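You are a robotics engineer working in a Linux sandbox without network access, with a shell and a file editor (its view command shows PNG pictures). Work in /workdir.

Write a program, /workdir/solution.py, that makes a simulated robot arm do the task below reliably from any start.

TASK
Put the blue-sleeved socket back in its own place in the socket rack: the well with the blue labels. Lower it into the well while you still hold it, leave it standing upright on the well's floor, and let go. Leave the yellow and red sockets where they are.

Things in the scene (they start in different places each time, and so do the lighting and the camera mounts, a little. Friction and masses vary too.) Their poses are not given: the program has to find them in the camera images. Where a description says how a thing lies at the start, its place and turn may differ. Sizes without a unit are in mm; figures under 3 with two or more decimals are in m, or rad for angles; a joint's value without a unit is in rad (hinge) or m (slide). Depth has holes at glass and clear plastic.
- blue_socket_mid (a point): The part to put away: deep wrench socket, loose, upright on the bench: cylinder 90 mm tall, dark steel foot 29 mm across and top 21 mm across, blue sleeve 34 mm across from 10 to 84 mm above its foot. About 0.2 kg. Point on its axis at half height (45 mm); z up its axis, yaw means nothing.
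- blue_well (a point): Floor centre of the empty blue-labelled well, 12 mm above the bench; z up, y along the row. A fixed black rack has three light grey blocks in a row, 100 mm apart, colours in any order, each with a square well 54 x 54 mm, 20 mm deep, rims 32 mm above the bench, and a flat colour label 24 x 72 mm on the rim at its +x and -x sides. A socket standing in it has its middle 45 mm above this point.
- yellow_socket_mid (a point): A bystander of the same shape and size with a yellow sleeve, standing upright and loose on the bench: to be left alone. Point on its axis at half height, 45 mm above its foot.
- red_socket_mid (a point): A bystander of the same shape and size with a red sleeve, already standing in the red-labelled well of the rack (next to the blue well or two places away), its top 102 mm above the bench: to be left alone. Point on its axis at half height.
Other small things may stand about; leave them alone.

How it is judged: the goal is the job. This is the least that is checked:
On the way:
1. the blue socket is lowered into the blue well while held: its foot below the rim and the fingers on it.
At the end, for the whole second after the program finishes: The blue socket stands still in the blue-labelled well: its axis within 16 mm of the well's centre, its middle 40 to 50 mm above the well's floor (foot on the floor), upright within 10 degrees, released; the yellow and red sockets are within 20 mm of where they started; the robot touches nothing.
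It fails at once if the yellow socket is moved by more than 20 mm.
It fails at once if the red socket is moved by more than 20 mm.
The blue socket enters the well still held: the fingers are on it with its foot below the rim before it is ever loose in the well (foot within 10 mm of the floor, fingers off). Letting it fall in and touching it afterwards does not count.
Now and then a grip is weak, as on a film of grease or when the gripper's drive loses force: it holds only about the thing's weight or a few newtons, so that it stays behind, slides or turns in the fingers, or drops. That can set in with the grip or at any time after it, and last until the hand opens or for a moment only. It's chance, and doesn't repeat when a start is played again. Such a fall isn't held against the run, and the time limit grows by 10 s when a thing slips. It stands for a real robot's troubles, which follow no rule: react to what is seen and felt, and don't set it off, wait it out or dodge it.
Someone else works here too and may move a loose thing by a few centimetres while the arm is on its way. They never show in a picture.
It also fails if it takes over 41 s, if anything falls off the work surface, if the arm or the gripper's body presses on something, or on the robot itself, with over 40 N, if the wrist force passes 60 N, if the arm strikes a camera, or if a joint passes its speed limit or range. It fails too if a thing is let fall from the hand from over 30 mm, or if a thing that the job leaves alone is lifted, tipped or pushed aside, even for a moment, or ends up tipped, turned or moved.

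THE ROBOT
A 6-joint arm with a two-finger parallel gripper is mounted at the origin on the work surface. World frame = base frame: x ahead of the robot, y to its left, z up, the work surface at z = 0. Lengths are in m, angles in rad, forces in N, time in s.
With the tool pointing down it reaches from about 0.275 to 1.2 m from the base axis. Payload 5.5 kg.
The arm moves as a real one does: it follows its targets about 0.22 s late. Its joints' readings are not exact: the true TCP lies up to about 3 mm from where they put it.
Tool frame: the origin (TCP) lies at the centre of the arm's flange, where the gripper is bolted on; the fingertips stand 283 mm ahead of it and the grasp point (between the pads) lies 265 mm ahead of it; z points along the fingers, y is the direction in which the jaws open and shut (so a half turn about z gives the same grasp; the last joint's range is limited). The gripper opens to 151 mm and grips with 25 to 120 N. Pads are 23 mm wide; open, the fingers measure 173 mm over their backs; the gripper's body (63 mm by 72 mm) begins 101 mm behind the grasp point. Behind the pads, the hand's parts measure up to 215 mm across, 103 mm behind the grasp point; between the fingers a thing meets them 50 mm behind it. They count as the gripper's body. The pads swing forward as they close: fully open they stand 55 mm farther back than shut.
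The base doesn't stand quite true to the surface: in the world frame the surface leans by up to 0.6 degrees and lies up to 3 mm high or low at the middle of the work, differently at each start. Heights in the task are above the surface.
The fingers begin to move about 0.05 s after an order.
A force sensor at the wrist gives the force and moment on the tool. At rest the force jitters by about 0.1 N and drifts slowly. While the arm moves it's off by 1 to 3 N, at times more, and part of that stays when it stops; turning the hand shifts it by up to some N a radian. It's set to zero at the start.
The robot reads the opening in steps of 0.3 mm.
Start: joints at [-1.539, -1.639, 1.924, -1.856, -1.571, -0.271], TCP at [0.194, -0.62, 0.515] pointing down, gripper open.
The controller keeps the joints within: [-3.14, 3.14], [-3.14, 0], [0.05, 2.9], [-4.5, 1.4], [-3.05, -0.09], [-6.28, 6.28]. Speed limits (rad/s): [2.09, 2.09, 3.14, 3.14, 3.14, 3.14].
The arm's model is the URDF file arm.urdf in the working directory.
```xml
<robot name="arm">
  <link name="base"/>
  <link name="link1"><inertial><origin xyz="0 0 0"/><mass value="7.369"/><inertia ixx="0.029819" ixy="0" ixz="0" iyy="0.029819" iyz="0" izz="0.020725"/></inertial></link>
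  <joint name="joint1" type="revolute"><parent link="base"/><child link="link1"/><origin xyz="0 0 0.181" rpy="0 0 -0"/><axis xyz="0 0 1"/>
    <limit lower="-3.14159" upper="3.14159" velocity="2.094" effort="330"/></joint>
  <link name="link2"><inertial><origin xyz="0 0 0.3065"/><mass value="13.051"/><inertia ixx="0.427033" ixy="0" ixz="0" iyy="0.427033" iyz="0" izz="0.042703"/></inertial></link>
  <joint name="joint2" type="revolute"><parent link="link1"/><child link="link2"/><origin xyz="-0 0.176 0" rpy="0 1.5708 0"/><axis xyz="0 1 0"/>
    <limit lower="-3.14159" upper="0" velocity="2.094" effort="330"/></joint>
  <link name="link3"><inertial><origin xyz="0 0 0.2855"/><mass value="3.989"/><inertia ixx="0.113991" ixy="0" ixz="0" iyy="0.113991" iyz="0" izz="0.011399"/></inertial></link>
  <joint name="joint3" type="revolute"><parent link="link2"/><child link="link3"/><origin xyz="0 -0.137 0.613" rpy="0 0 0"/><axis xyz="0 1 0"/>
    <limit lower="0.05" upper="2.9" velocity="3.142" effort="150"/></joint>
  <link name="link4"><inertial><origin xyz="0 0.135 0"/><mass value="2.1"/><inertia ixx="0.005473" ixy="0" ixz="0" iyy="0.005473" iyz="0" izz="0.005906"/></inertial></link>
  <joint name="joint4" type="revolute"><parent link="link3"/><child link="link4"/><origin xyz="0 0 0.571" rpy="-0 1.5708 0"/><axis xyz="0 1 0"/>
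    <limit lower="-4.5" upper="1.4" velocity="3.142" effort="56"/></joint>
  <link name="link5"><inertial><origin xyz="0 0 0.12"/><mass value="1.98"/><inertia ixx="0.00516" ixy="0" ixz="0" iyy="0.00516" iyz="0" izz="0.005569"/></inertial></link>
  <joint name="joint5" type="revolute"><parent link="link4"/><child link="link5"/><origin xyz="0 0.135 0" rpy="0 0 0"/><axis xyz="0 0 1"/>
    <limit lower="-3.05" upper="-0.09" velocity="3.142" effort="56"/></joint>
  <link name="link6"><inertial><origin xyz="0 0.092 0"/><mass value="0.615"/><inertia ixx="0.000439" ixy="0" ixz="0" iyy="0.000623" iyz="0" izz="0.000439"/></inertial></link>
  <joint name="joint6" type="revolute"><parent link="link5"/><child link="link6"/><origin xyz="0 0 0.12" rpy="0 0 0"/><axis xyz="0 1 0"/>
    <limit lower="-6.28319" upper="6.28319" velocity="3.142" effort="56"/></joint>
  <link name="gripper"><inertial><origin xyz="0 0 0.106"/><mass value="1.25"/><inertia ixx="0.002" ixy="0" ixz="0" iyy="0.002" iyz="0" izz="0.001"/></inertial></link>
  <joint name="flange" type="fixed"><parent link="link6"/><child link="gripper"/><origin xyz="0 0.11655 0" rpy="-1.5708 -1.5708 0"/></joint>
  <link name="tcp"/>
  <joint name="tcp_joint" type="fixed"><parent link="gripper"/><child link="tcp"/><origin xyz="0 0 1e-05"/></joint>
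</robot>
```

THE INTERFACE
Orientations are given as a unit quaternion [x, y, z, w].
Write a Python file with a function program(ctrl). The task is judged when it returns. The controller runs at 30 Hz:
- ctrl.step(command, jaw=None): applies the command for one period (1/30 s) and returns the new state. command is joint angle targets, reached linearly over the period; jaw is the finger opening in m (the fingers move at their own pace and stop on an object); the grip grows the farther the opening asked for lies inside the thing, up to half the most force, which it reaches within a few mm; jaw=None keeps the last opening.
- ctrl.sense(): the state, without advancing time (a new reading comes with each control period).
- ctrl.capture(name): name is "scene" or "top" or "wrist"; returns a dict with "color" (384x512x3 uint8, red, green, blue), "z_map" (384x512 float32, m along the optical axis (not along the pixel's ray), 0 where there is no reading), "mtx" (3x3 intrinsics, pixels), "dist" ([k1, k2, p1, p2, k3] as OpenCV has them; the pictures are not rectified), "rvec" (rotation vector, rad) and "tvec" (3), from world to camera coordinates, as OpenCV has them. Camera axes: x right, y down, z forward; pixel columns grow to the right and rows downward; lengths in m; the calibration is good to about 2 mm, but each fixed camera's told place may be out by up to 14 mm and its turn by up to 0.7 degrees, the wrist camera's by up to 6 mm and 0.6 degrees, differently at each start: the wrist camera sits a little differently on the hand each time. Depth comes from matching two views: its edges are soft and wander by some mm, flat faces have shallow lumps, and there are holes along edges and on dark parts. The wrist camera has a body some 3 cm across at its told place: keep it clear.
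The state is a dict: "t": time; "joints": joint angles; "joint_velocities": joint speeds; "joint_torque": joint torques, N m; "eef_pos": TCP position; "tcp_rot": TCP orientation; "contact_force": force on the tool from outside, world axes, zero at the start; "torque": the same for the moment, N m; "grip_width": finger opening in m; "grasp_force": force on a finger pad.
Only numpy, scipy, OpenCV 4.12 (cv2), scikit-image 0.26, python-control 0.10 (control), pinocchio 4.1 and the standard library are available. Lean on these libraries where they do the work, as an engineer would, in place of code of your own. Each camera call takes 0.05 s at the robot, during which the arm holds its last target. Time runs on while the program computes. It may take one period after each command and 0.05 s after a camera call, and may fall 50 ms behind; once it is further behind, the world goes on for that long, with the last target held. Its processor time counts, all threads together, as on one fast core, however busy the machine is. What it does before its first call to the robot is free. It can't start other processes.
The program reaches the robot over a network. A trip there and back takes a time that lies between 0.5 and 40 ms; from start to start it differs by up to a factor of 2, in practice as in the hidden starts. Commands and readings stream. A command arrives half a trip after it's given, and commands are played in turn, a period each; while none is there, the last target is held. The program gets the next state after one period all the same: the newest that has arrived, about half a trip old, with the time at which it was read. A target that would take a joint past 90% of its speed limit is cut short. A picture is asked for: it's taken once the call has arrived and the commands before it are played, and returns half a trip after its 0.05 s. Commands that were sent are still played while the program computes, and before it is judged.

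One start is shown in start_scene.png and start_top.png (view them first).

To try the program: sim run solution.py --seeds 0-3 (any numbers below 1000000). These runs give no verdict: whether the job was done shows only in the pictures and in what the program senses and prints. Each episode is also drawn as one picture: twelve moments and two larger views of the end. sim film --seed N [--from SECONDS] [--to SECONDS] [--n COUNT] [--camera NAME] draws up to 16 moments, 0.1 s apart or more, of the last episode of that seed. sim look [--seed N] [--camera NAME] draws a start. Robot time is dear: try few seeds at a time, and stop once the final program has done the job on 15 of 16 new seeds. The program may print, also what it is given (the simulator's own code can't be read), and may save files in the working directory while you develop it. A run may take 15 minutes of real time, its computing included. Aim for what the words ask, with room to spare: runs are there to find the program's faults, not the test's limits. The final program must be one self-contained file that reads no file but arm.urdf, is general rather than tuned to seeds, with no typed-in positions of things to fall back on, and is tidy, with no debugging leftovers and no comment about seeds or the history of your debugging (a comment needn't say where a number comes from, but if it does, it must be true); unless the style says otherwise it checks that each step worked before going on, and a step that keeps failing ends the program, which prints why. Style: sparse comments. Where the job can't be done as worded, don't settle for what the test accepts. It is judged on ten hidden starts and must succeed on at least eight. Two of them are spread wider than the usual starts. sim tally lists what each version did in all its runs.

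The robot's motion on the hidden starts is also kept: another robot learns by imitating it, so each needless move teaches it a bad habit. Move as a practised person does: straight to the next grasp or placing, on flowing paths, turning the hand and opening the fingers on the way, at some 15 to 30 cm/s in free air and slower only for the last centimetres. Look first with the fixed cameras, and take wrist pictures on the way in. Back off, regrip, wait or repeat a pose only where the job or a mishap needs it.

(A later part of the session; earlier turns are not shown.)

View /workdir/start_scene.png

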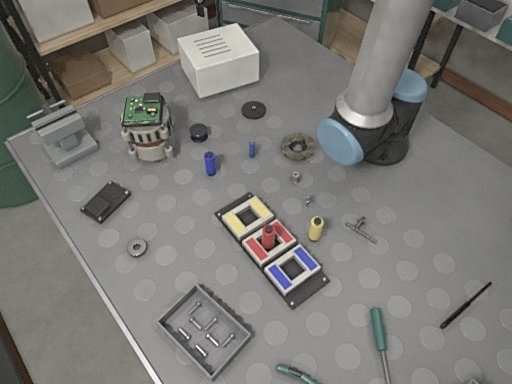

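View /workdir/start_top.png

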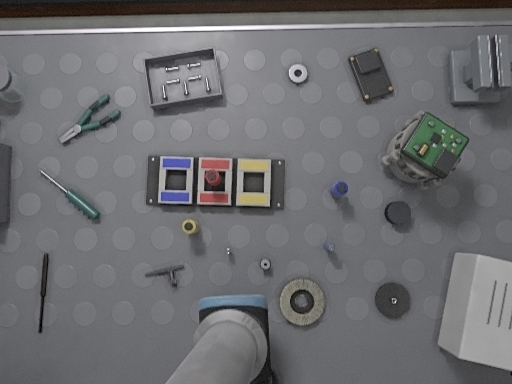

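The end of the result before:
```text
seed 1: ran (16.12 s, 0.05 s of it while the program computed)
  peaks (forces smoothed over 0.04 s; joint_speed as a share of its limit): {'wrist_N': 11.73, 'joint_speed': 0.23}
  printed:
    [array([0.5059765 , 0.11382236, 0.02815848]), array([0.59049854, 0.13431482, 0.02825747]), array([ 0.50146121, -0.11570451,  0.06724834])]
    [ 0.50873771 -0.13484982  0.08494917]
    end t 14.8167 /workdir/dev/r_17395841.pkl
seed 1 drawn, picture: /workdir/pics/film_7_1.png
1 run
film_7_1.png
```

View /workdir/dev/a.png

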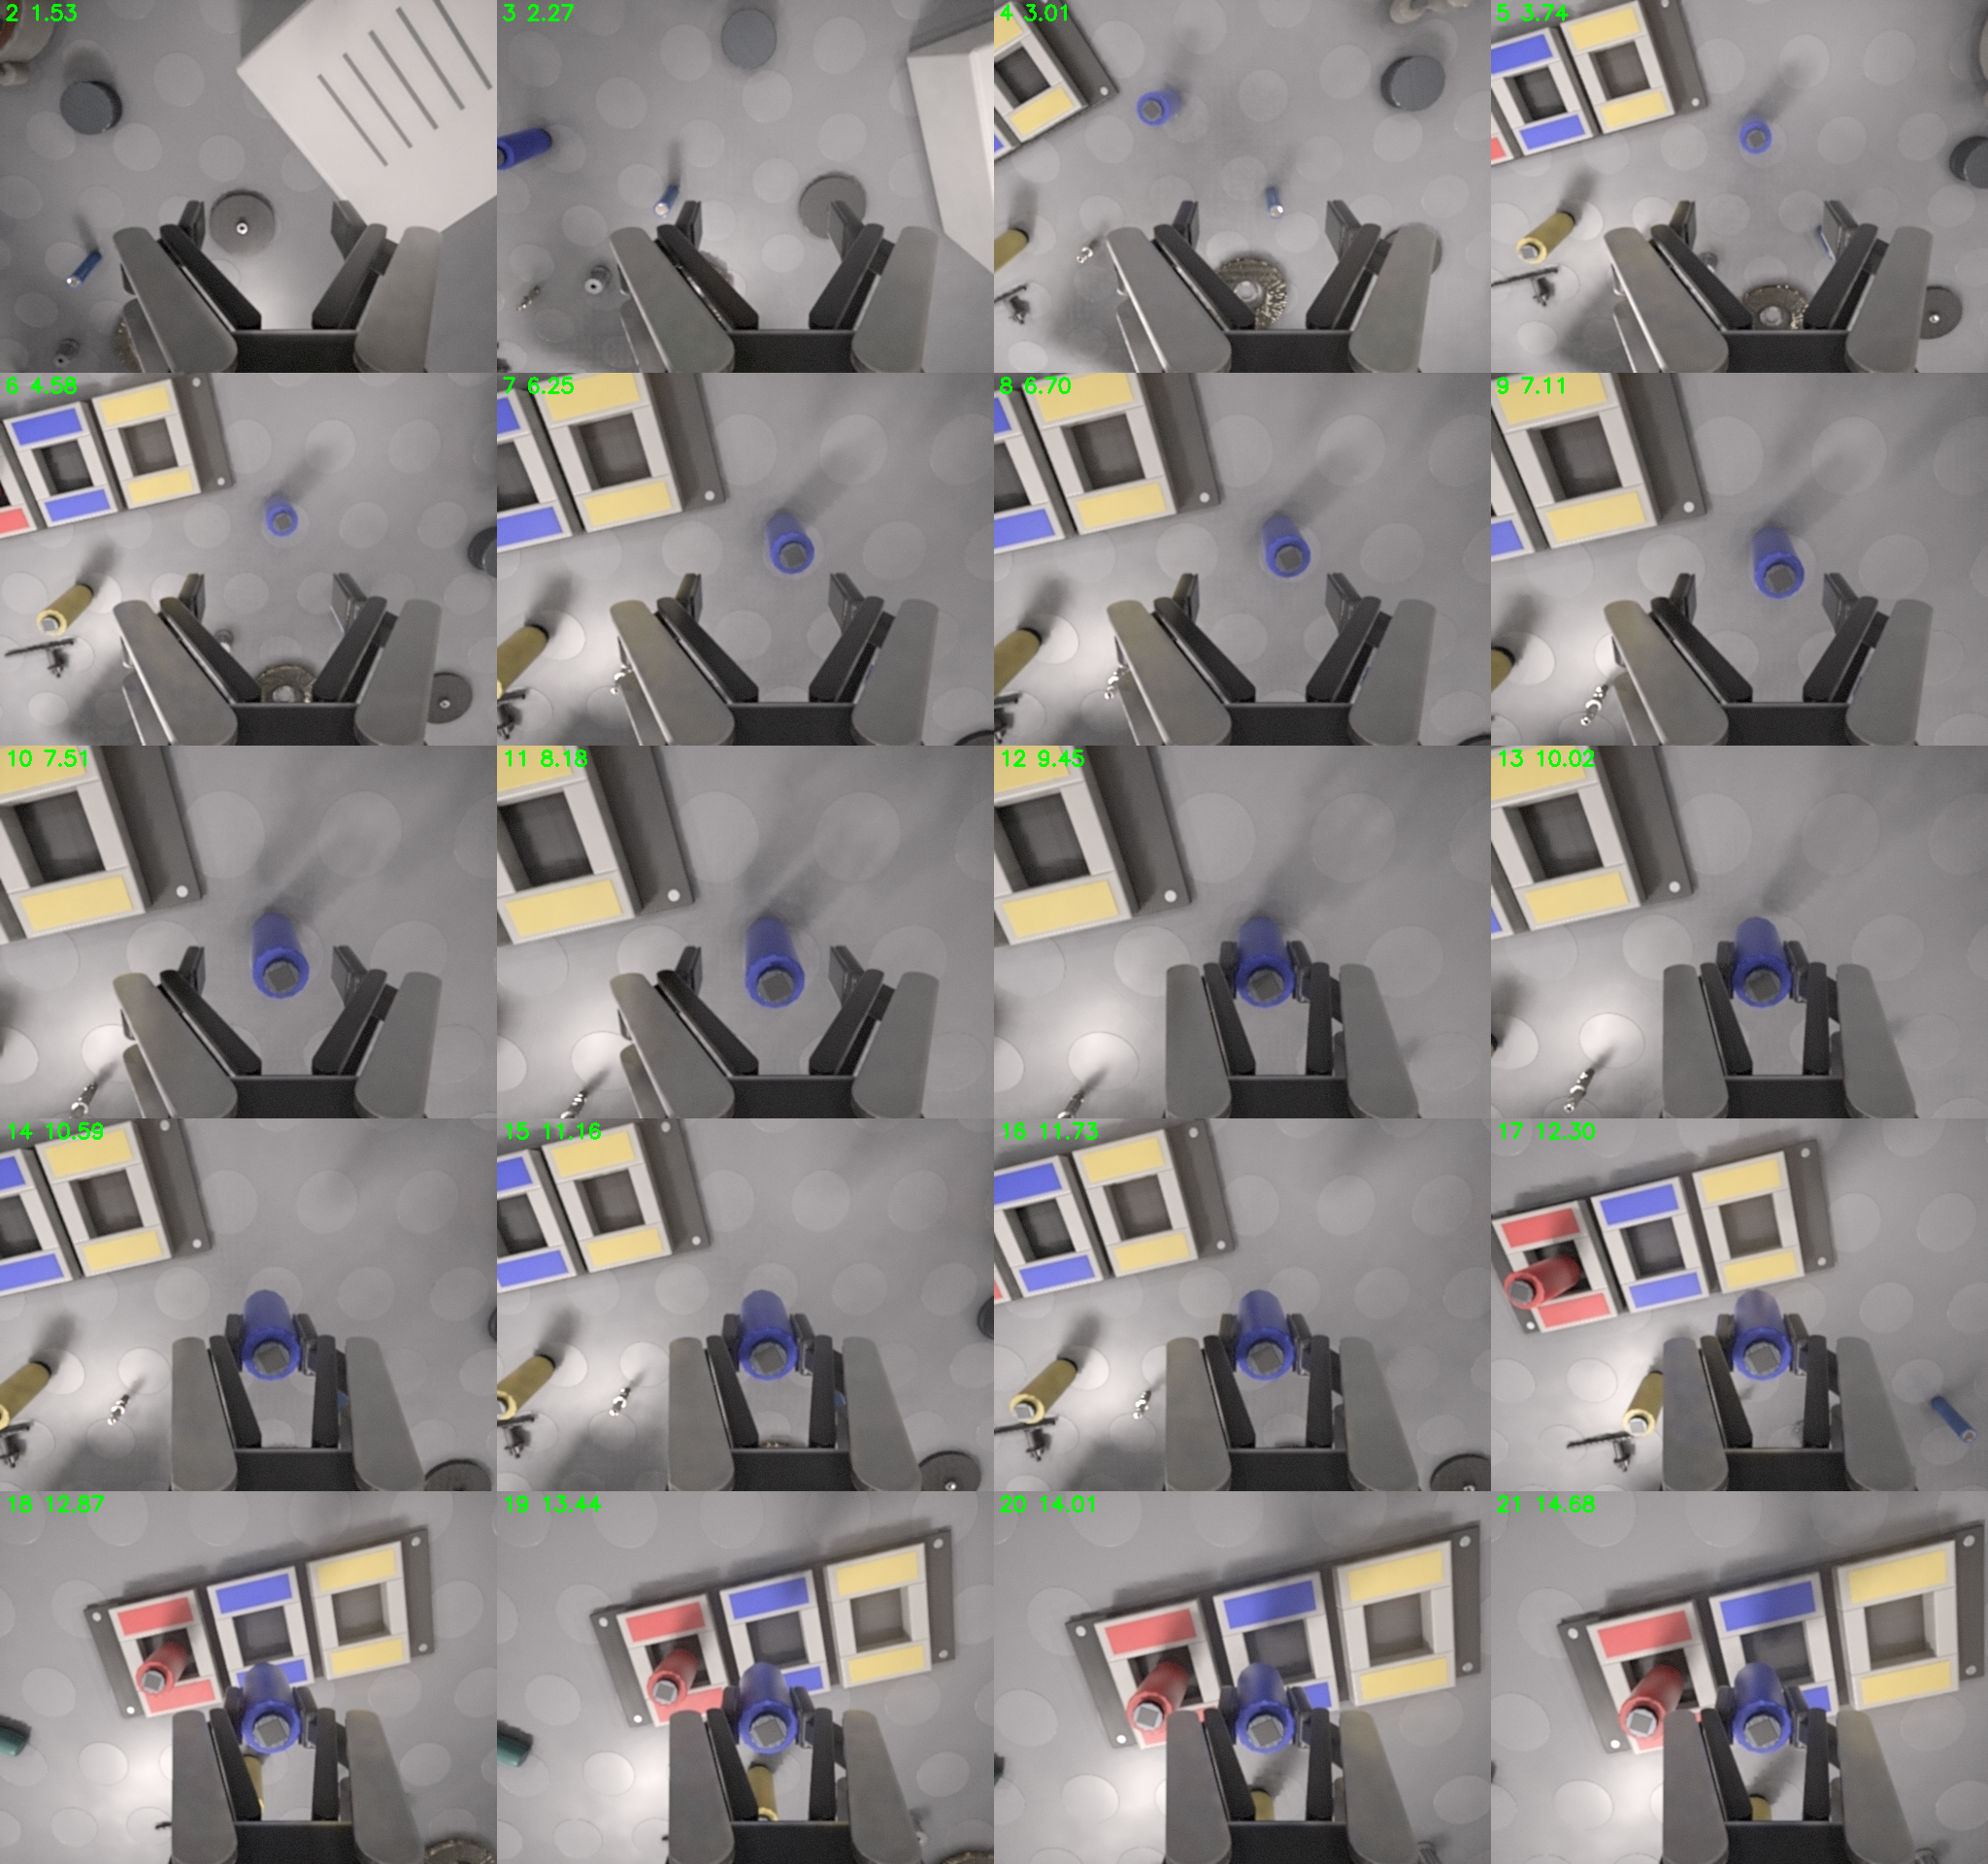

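```bash
cd /workdir; cat > dev/v3.py <<'E'
import pickle,sys,cv2,numpy as np
from scipy.spatial.transform import Rotation as Ro
np.set_printoptions(precision=4,suppress=True,linewidth=200)
log,pics=pickle.load(open(sys.argv[1],'rb'))
for i,(q,j,s) in enumerate(log):
    if i<125 and i%3==0 or 215<i<300 and i%2==0 or i%10==0: print(i,round(s['t'],3),round(q[0],4),round(s['joints'][0],4),s['eef_pos'],j,round(s['grip_width'],4),round(s['grasp_force'],1),s['contact_force'].round(1),s['torque'].round(2))
rows=[]
for i,(n,s0,s1,c) in enumerate(pics):
    if n!='wrist':continue
    R=cv2.Rodrigues(c['rvec'])[0];K=c['mtx'];p=-R.T@c['tvec']
    print(i,s0['t'],s1['t'],[Ro.from_quat(s['tcp_rot']).as_matrix().T@(p-s['eef_pos']) for s in (s0,s1)])
    if i in(7,11,17,21):
        u,v=np.meshgrid(np.arange(512),np.arange(384));z=c['z_map']
        P=(np.stack([(u-K[0,2])/K[0,0]*z,(v-K[1,2])/K[0,0]*z,z],-1)-c['tvec'])@R
        im=cv2.applyColorMap(np.clip((P[...,2]+.01-(i==17)*.11)/.16*255,0,255).astype('u1'),cv2.COLORMAP_TURBO);im[z==0]=0
        f=cv2.GaussianBlur(c['color'].astype('f4'),(0,0),.8);b=(f[...,2]-np.maximum(f[...,0],f[...,1]))/(f[...,2]+10)
        b=cv2.applyColorMap(np.clip(b*400,0,255).astype('u1'),cv2.COLORMAP_TURBO)
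        rows.append(np.vstack([cv2.resize(x[90:290,200:360],None,fx=3,fy=3,interpolation=0) for x in(c['color'][...,::-1],im,b)]))
cv2.imwrite('dev/a.png',np.hstack(rows))
E
python3 dev/v3.py $(ls -t dev/r_*|head -1)
```

View /workdir/dev/a.png

View /workdir/pics/film_7_1.png

```text
0 0.092 -1.5389 -1.539 [ 0.1938 -0.6204  0.5152] 0.08 0.1507 0.0 [ 0.1 -0.1 -0. ] [-0.01 -0.03 -0.02]
3 0.192 -1.5368 -1.5389 [ 0.1939 -0.6204  0.5152] 0.08 0.1447 0.0 [-0.  -0.  -0.1] [-0.01  0.01 -0.01]
6 0.292 -1.5324 -1.5382 [ 0.1943 -0.6197  0.5152] 0.08 0.132 0.0 [-0.1 -0.3 -0. ] [-0.05  0.01 -0.01]
9 0.392 -1.5256 -1.5361 [ 0.1956 -0.6176  0.5152] 0.08 0.1157 0.0 [-0.4 -0.4  0.2] [-0.07  0.04 -0.  ]
10 0.425 -1.5228 -1.5349 [ 0.1962 -0.6165  0.5152] 0.08 0.1097 0.0 [-0.3 -0.2  0.1] [-0.08  0.04 -0.  ]
12 0.492 -1.5165 -1.5319 [ 0.198  -0.6136  0.5152] 0.08 0.0965 0.0 [-0.3 -0.3  0.2] [-0.07  0.05  0.01]
15 0.592 -1.5052 -1.5256 [ 0.2017 -0.6077  0.5152] 0.08 0.0802 0.0 [-0.2 -0.1 -0.1] [-0.06  0.05 -0.  ]
18 0.692 -1.4915 -1.517 [ 0.2065 -0.5998  0.5152] 0.08 0.08 0.0 [-0.2 -0.1 -0.6] [-0.07  0.03  0.  ]
20 0.833 -1.481 -1.5015 [ 0.2151 -0.5858  0.5152] 0.08 0.08 0.0 [0.1 0.9 0.2] [ 0.14 -0.08  0.  ]
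21 0.867 -1.4754 -1.4982 [ 0.2169 -0.5829  0.5153] 0.08 0.08 0.0 [ 0.4  0.8 -0.2] [ 0.1  -0.07 -0.01]
24 0.967 -1.4569 -1.4885 [ 0.222  -0.5745  0.5153] 0.08 0.08 0.0 [ 0.1 -0.2 -0.1] [-0.07  0.07  0.01]
27 1.067 -1.4359 -1.4754 [ 0.2287 -0.5636  0.5153] 0.08 0.08 0.0 [-0.8 -0.4  0. ] [-0.08  0.06 -0.  ]
30 1.167 -1.4123 -1.4586 [ 0.2371 -0.55    0.5152] 0.08 0.08 0.0 [-0.9 -0.4 -0.9] [-0.06  0.05  0.01]
33 1.267 -1.386 -1.4386 [ 0.2466 -0.5345  0.5153] 0.08 0.08 0.0 [0.3 0.3 0.4] [-0.04  0.03 -0.  ]
36 1.367 -1.3571 -1.4157 [ 0.257  -0.5177  0.5153] 0.08 0.08 0.0 [0.6 0.4 0.7] [-0.03  0.01 -0.  ]
39 1.467 -1.3253 -1.3901 [ 0.2681 -0.4996  0.5153] 0.08 0.08 0.0 [ 0.6  0.9 -0.6] [-0.03  0.01  0.  ]
40 1.567 -1.3141 -1.3625 [ 0.2795 -0.481   0.5154] 0.08 0.08 0.0 [ 1.1  2.1 -0.3] [ 0.22 -0.15 -0.  ]
42 1.633 -1.2909 -1.3471 [ 0.2856 -0.4709  0.5154] 0.08 0.08 0.0 [-0.1  1.3 -0.6] [0.02 0.01 0.01]
45 1.733 -1.2537 -1.3233 [ 0.2947 -0.4559  0.5153] 0.08 0.08 0.0 [-0.   0.3 -0.4] [-0.09  0.05  0.  ]
48 1.833 -1.214 -1.2936 [ 0.3056 -0.4382  0.5153] 0.08 0.08 0.0 [0.3 0.5 1.2] [-0.06  0.03  0.01]
50 1.9 -1.1862 -1.271 [ 0.3136 -0.4253  0.5153] 0.08 0.08 0.0 [0.7 0.7 0.8] [-0.05  0.01  0.  ]
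51 1.933 -1.172 -1.259 [ 0.3177 -0.4186  0.5153] 0.08 0.08 0.0 [ 1.3  0.9 -0.4] [-0.03  0.02  0.  ]
54 2.033 -1.1279 -1.2208 [ 0.3305 -0.3979  0.5153] 0.08 0.08 0.0 [ 0.4  1.1 -0. ] [-0.01  0.01  0.01]
57 2.133 -1.0822 -1.1798 [ 0.3435 -0.3767  0.5152] 0.08 0.08 0.0 [-0.5  2.  -0.2] [-0.02 -0.01  0.01]
60 2.308 -1.0353 -1.1045 [ 0.3659 -0.3399  0.5152] 0.08 0.08 0.0 [2.5 2.7 0.6] [ 0.3  -0.19  0.02]
63 2.408 -0.9878 -1.0715 [ 0.3751 -0.3243  0.5152] 0.08 0.08 0.0 [0.5 0.2 0.4] [-0.06  0.05  0.04]
66 2.508 -0.9402 -1.0358 [ 0.3849 -0.3082  0.5151] 0.08 0.08 0.0 [0.1 1.5 0.4] [-0.07  0.04  0.02]
69 2.608 -0.8933 -0.9942 [ 0.3961 -0.29    0.5151] 0.08 0.08 0.0 [0.4 1.3 0.9] [-0.03  0.    0.01]
70 2.642 -0.8779 -0.9795 [ 0.4    -0.2836  0.5151] 0.08 0.08 0.0 [1.1 1.3 0.5] [-0.01 -0.    0.01]
72 2.708 -0.8476 -0.9495 [ 0.4079 -0.2708  0.5151] 0.08 0.08 0.0 [0.8 0.2 0.5] [ 0.02 -0.01  0.01]
75 2.808 -0.8038 -0.9039 [ 0.4196 -0.2516  0.5151] 0.08 0.08 0.0 [0.5 1.2 0.8] [ 0.02 -0.02  0.04]
78 2.908 -0.7625 -0.8588 [ 0.4309 -0.233   0.5151] 0.08 0.08 0.0 [ 0.5  1.1 -0.1] [ 0.04 -0.03  0.02]
80 3.042 -0.7365 -0.8019 [ 0.445  -0.2097  0.5151] 0.08 0.08 0.0 [ 1.2  2.1 -0.4] [ 0.24 -0.16  0.03]
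81 3.075 -0.7241 -0.7904 [ 0.4478 -0.2049  0.5151] 0.08 0.08 0.0 [ 1.   2.1 -0.4] [ 0.18 -0.1   0.03]
84 3.175 -0.6892 -0.7603 [ 0.4551 -0.1927  0.5151] 0.08 0.08 0.0 [ 0.6  1.1 -0.1] [-0.02  0.02  0.01]
87 3.275 -0.6582 -0.729 [ 0.4628 -0.18    0.515 ] 0.08 0.08 0.0 [ 1.   1.8 -0.5] [ 0.01 -0.01  0.03]
90 3.375 -0.6314 -0.6972 [ 0.4706 -0.1671  0.515 ] 0.08 0.08 0.0 [ 0.4  1.5 -0.3] [ 0.05 -0.02  0.03]
93 3.475 -0.6092 -0.6671 [ 0.478  -0.1549  0.515 ] 0.08 0.08 0.0 [ 1.1  2.  -0. ] [ 0.05 -0.04  0.02]
96 3.575 -0.5919 -0.6402 [ 0.4846 -0.144   0.515 ] 0.08 0.08 0.0 [ 0.6  1.8 -0.5] [ 0.06 -0.06  0.02]
99 3.675 -0.5797 -0.6175 [ 0.4902 -0.1346  0.515 ] 0.08 0.08 0.0 [ 0.5  2.  -0.4] [ 0.06 -0.04  0.02]
100 3.775 -0.5768 -0.5995 [ 0.4946 -0.1272  0.5151] 0.08 0.08 0.0 [1.1 2.7 0.1] [ 0.12 -0.05  0.03]
102 3.842 -0.573 -0.5913 [ 0.4966 -0.1238  0.515 ] 0.08 0.08 0.0 [ 0.6  2.2 -0.1] [ 0.06 -0.01  0.03]
105 3.942 -0.5717 -0.5823 [ 0.4988 -0.1201  0.515 ] None 0.08 0.0 [ 0.5  1.9 -0.6] [ 0.05 -0.04  0.05]
108 4.042 -0.5717 -0.5766 [ 0.5002 -0.1178  0.515 ] None 0.08 0.0 [0.5 2.4 0. ] [ 0.06 -0.02  0.03]
110 4.108 -0.5717 -0.5745 [ 0.5008 -0.1169  0.515 ] None 0.08 0.0 [ 1.   2.1 -0.1] [ 0.06 -0.02  0.03]
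111 4.142 -0.5717 -0.5738 [ 0.5009 -0.1166  0.515 ] None 0.08 0.0 [0.7 2.2 0. ] [ 0.04 -0.02  0.04]
114 4.242 -0.5717 -0.5726 [ 0.5012 -0.1161  0.515 ] None 0.08 0.0 [ 0.6  2.  -0. ] [ 0.03 -0.01  0.04]
117 4.342 -0.5717 -0.572 [ 0.5014 -0.1159  0.515 ] None 0.08 0.0 [ 0.6  1.8 -0.1] [0.03 0.   0.02]
120 4.442 -0.5717 -0.5718 [ 0.5014 -0.1158  0.515 ] None 0.08 0.0 [ 0.5  1.8 -0.1] [ 0.01 -0.    0.03]
123 4.617 -0.5717 -0.5717 [ 0.5015 -0.1157  0.515 ] None 0.08 0.0 [ 0.5  1.8 -0.2] [0.01 0.01 0.03]
130 4.85 -0.5717 -0.5717 [ 0.5015 -0.1157  0.5121] None 0.08 0.0 [0.9 2.  0.9] [ 0.02 -0.01  0.03]
140 5.183 -0.5717 -0.5717 [ 0.5017 -0.1159  0.4781] None 0.08 0.0 [0.6 1.9 0.9] [ 0.03 -0.    0.04]
150 5.517 -0.5717 -0.5717 [ 0.5017 -0.1159  0.4287] None 0.08 0.0 [0.5 1.8 0.1] [ 0.02 -0.    0.03]
160 5.85 -0.5717 -0.5717 [ 0.5015 -0.1157  0.4068] None 0.08 0.0 [ 0.5  1.9 -0.2] [ 0.01 -0.    0.02]
170 6.183 -0.5717 -0.5717 [ 0.5015 -0.1157  0.4051] None 0.08 0.0 [0.5 1.8 0.1] [ 0.   -0.01  0.03]
180 6.633 -0.5781 -0.5732 [ 0.502  -0.1169  0.4003] None 0.08 0.0 [0.7 1.9 0.6] [ 0.05 -0.    0.04]
190 7.033 -0.5899 -0.5824 [ 0.5048 -0.1241  0.3711] None 0.08 0.0 [0.8 2.  0.2] [0.03 0.   0.02]
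200 7.442 -0.5961 -0.5929 [ 0.5078 -0.1323  0.3375] None 0.08 0.0 [0.4 1.9 0.1] [-0.    0.    0.03]
210 7.842 -0.5961 -0.5959 [ 0.5087 -0.1348  0.3274] None 0.08 0.0 [0.6 2.  0.1] [ 0.03 -0.02  0.04]
216 8.042 -0.5961 -0.596 [ 0.5087 -0.1348  0.3271] None 0.08 0.0 [0.6 1.6 0.2] [ 0.02 -0.01  0.02]
218 8.108 -0.5961 -0.596 [ 0.5087 -0.1348  0.327 ] None 0.08 0.0 [0.7 1.8 0.1] [ 0.   -0.01  0.03]
220 8.25 -0.5961 -0.5961 [ 0.5087 -0.1348  0.327 ] 0.02 0.08 0.0 [0.7 1.7 0.1] [0.02 0.   0.04]
222 8.317 -0.5961 -0.5961 [ 0.5087 -0.1349  0.327 ] 0.02 0.071 0.0 [ 0.5  1.8 -0.1] [ 0.01 -0.02  0.03]
224 8.383 -0.5961 -0.5961 [ 0.5087 -0.1348  0.327 ] 0.02 0.0605 0.0 [0.7 1.9 0.1] [0.03 0.   0.03]
226 8.45 -0.5961 -0.5961 [ 0.5087 -0.1349  0.327 ] 0.02 0.0497 0.0 [ 0.8  1.9 -0. ] [ 0.01 -0.02  0.04]
228 8.517 -0.5961 -0.5961 [ 0.5087 -0.1349  0.327 ] 0.02 0.0389 0.1 [0.2 0.4 1.4] [-0.28  0.02  0.03]
230 8.583 -0.5961 -0.596 [ 0.509  -0.135   0.3275] 0.02 0.0318 60.7 [1.2 1.8 4.2] [ 0.04 -0.28  0.01]
232 8.65 -0.5961 -0.596 [ 0.509  -0.135   0.3275] 0.02 0.0318 61.0 [1.4 2.1 5.6] [ 0.15 -0.3   0.03]
234 8.717 -0.5961 -0.596 [ 0.509  -0.135   0.3275] 0.02 0.0318 61.0 [1.3 2.1 5.7] [ 0.15 -0.31  0.03]
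236 8.783 -0.5961 -0.596 [ 0.509  -0.135   0.3274] 0.02 0.0318 60.9 [1.5 1.9 4.6] [ 0.04 -0.37  0.01]
238 8.85 -0.5961 -0.596 [ 0.509  -0.135   0.3274] 0.02 0.0318 60.9 [1.6 2.  4.7] [ 0.03 -0.36  0.03]
240 8.917 -0.5961 -0.596 [ 0.509  -0.135   0.3274] 0.02 0.0318 60.9 [1.5 2.  4.7] [ 0.03 -0.36  0.03]
242 8.983 -0.5961 -0.596 [ 0.509  -0.135   0.3274] 0.02 0.0318 60.9 [1.5 2.1 4.8] [ 0.03 -0.36  0.03]
244 9.05 -0.5961 -0.596 [ 0.509  -0.135   0.3274] 0.02 0.0318 60.9 [1.6 1.9 4.8] [ 0.03 -0.36  0.03]
246 9.117 -0.5961 -0.596 [ 0.509  -0.135   0.3274] 0.02 0.0318 60.9 [1.6 1.9 4.8] [ 0.03 -0.36  0.03]
248 9.183 -0.5961 -0.596 [ 0.509  -0.135   0.3274] 0.02 0.0318 60.9 [1.7 1.8 4.8] [ 0.04 -0.36  0.03]
250 9.25 -0.5961 -0.596 [ 0.509  -0.135   0.3274] 0.02 0.0318 60.9 [1.7 2.  4.7] [ 0.04 -0.35  0.01]
252 9.317 -0.5961 -0.596 [ 0.509  -0.135   0.3274] 0.02 0.0318 60.9 [1.4 2.  4.7] [ 0.04 -0.36  0.02]
254 9.383 -0.5961 -0.596 [ 0.509  -0.135   0.3274] 0.02 0.0318 60.9 [1.4 1.8 4.8] [ 0.04 -0.36  0.02]
256 9.517 -0.5961 -0.596 [ 0.509  -0.135   0.3274] None 0.0318 60.9 [1.5 1.9 4.8] [ 0.04 -0.36  0.03]
258 9.583 -0.5961 -0.5961 [ 0.5089 -0.135   0.3275] None 0.0318 60.7 [1.2 1.6 0.2] [-0.13 -0.27  0.04]
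260 9.65 -0.5961 -0.5961 [ 0.5087 -0.1348  0.328 ] None 0.0318 60.6 [ 0.5  1.8 -3.7] [0.04 0.04 0.04]
262 9.717 -0.5961 -0.5961 [ 0.5086 -0.1348  0.3302] None 0.0318 60.6 [ 0.7  1.8 -3.6] [0.04 0.01 0.03]
264 9.783 -0.5961 -0.5961 [ 0.5086 -0.1348  0.3345] None 0.0318 60.6 [ 0.6  1.5 -3.5] [0.01 0.   0.03]
266 9.85 -0.5961 -0.5961 [ 0.5087 -0.1348  0.3408] None 0.0318 60.6 [ 0.5  1.7 -3.4] [0.01 0.01 0.03]
268 9.917 -0.5961 -0.5961 [ 0.5087 -0.1349  0.349 ] None 0.0318 60.6 [ 0.3  1.9 -3.8] [ 0.02 -0.01  0.03]
270 10.05 -0.5961 -0.5961 [ 0.509  -0.135   0.3692] None 0.0318 60.6 [ 1.4  2.2 -1.1] [0.02 0.01 0.03]
272 10.117 -0.5961 -0.596 [ 0.509  -0.135   0.3782] None 0.0318 60.6 [ 0.9  1.5 -2.4] [-0.   -0.04  0.04]
274 10.183 -0.5961 -0.5961 [ 0.5089 -0.135   0.3867] None 0.0318 60.6 [ 0.5  2.4 -2.7] [0.03 0.02 0.03]
276 10.25 -0.5961 -0.5961 [ 0.5089 -0.135   0.3964] None 0.0318 60.6 [ 0.8  1.8 -2.7] [0.01 0.   0.05]
278 10.317 -0.5961 -0.5961 [ 0.509  -0.135   0.4069] None 0.0318 60.6 [ 1.3  1.1 -2.8] [0.01 0.01 0.02]
280 10.383 -0.5961 -0.596 [ 0.509  -0.1351  0.4175] None 0.0318 60.6 [ 1.   1.6 -2.5] [ 0.   -0.    0.04]
282 10.45 -0.5961 -0.596 [ 0.509  -0.1351  0.4275] None 0.0318 60.6 [ 0.6  2.  -1.4] [ 0.04 -0.01  0.04]
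284 10.517 -0.5961 -0.596 [ 0.509  -0.135   0.4362] None 0.0318 60.6 [ 0.8  1.1 -2.2] [ 0.02 -0.    0.03]
286 10.658 -0.5961 -0.596 [ 0.5089 -0.1349  0.4485] None 0.0318 60.6 [ 0.3  1.8 -1.8] [ 0.01 -0.01  0.04]
288 10.725 -0.5961 -0.596 [ 0.5088 -0.1349  0.4512] None 0.0318 60.6 [ 0.4  1.7 -2.5] [0.01 0.01 0.04]
290 10.792 -0.5961 -0.596 [ 0.5088 -0.1349  0.4528] None 0.0318 60.6 [ 0.5  2.  -2.4] [ 0.02 -0.    0.03]
292 10.858 -0.5961 -0.596 [ 0.5087 -0.1348  0.4537] None 0.0318 60.6 [ 0.6  2.1 -2.5] [ 0.02 -0.02  0.04]
294 10.925 -0.5961 -0.5961 [ 0.5087 -0.1348  0.4541] None 0.0318 60.6 [ 0.7  1.8 -2.7] [ 0.02 -0.02  0.03]
296 10.992 -0.5961 -0.5961 [ 0.5087 -0.1348  0.4544] None 0.0318 60.6 [ 0.9  1.8 -2.9] [0.01 0.01 0.03]
298 11.058 -0.5961 -0.5961 [ 0.5087 -0.1348  0.4546] None 0.0318 60.6 [ 0.6  1.9 -2.9] [0.02 0.03 0.03]
300 11.192 -0.5954 -0.5961 [ 0.5087 -0.1348  0.4547] None 0.0318 60.6 [ 0.6  2.  -2.8] [ 0.03 -0.02  0.06]
310 11.525 -0.5232 -0.5768 [ 0.5103 -0.1244  0.4547] None 0.0318 60.6 [ 0.4  0.3 -3.2] [-0.2   0.04  0.03]
320 11.933 -0.3714 -0.4638 [ 0.5197 -0.0654  0.4547] None 0.0318 60.6 [ 0.8  0.4 -2.1] [-0.2   0.04  0.03]
330 12.333 -0.2072 -0.2826 [0.5341 0.0261 0.4548] None 0.0318 60.6 [ 1.6  3.1 -2.9] [ 0.42 -0.09  0.02]
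340 12.667 -0.1031 -0.1649 [0.5429 0.0861 0.4548] None 0.0318 60.6 [ 0.9  2.2 -1.9] [ 0.12 -0.02  0.03]
350 13.067 -0.0922 -0.0963 [0.5479 0.1219 0.4541] None 0.0318 60.6 [ 0.6  2.1 -2.2] [ 0.1  -0.    0.01]
360 13.475 -0.0922 -0.0923 [0.5483 0.124  0.429 ] None 0.0318 60.6 [ 0.1  1.5 -3.4] [ 0.03 -0.01  0.03]
370 13.808 -0.0922 -0.0922 [0.5483 0.1241 0.4014] None 0.0318 60.6 [ 0.9  1.4 -3.2] [0.04 0.01 0.03]
380 14.208 -0.0922 -0.0922 [0.5481 0.1241 0.381 ] None 0.0318 60.6 [ 0.6  1.9 -2.6] [ 0.03 -0.    0.03]
390 14.542 -0.0922 -0.0922 [0.5481 0.1241 0.3798] None 0.0318 60.6 [ 0.6  2.  -2.6] [ 0.02 -0.01  0.03]
1 0.725 0.8 [array([ 0.0885, -0.0179,  0.0592]), array([ 0.0941, -0.0091,  0.0592])]
2 1.4667 1.5333 [array([ 0.0887, -0.0191,  0.0592]), array([ 0.0948, -0.0027,  0.0592])]
3 2.2 2.275 [array([ 0.0899, -0.0201,  0.0592]), array([0.0912, 0.0023, 0.0592])]
4 2.9417 3.0083 [array([ 0.0911, -0.0192,  0.0592]), array([ 0.0876, -0.0033,  0.0592])]
5 3.675 3.7417 [array([ 0.091 , -0.0168,  0.0592]), array([ 0.0883, -0.0103,  0.0592])]
6 4.5083 4.5833 [array([ 0.0903, -0.0151,  0.0592]), array([ 0.0903, -0.0151,  0.0592])]
7 6.1833 6.25 [array([ 0.0903, -0.0151,  0.0592]), array([ 0.0903, -0.0151,  0.0592])]
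8 6.6333 6.7 [array([ 0.0904, -0.0149,  0.0601]), array([ 0.09  , -0.0158,  0.0562])]
9 7.0333 7.1083 [array([ 0.0906, -0.0145,  0.0618]), array([ 0.0898, -0.0164,  0.0539])]
10 7.4417 7.5083 [array([ 0.0904, -0.0148,  0.0603]), array([ 0.0901, -0.0158,  0.0564])]
11 8.1083 8.1833 [array([ 0.0903, -0.0151,  0.0592]), array([ 0.0903, -0.0151,  0.0592])]
12 9.3833 9.45 [array([ 0.0903, -0.0151,  0.0592]), array([ 0.0903, -0.0151,  0.0592])]
13 9.95 10.0167 [array([ 0.0903, -0.0151,  0.0567]), array([ 0.0902, -0.0152,  0.067 ])]
14 10.5167 10.5917 [array([ 0.0903, -0.0151,  0.0563]), array([ 0.0904, -0.0151,  0.064 ])]
15 11.0917 11.1583 [array([ 0.0903, -0.0151,  0.0592]), array([ 0.0903, -0.0151,  0.0592])]
16 11.6583 11.7333 [array([ 0.0907, -0.0177,  0.0592]), array([ 0.0887, -0.0053,  0.0592])]
17 12.2333 12.3 [array([ 0.091 , -0.0192,  0.0592]), array([ 0.0884, -0.0028,  0.0592])]
18 12.8 12.8667 [array([ 0.0906, -0.017 ,  0.0591]), array([ 0.0896, -0.0101,  0.0592])]
19 13.3667 13.4417 [array([ 0.0903, -0.0151,  0.0614]), array([ 0.0903, -0.0151,  0.0545])]
20 13.9417 14.0083 [array([ 0.0903, -0.0151,  0.0603]), array([ 0.0904, -0.0151,  0.0563])]
21 14.6083 14.6833 [array([ 0.0903, -0.0151,  0.0592]), array([ 0.0903, -0.0151,  0.0592])]
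```

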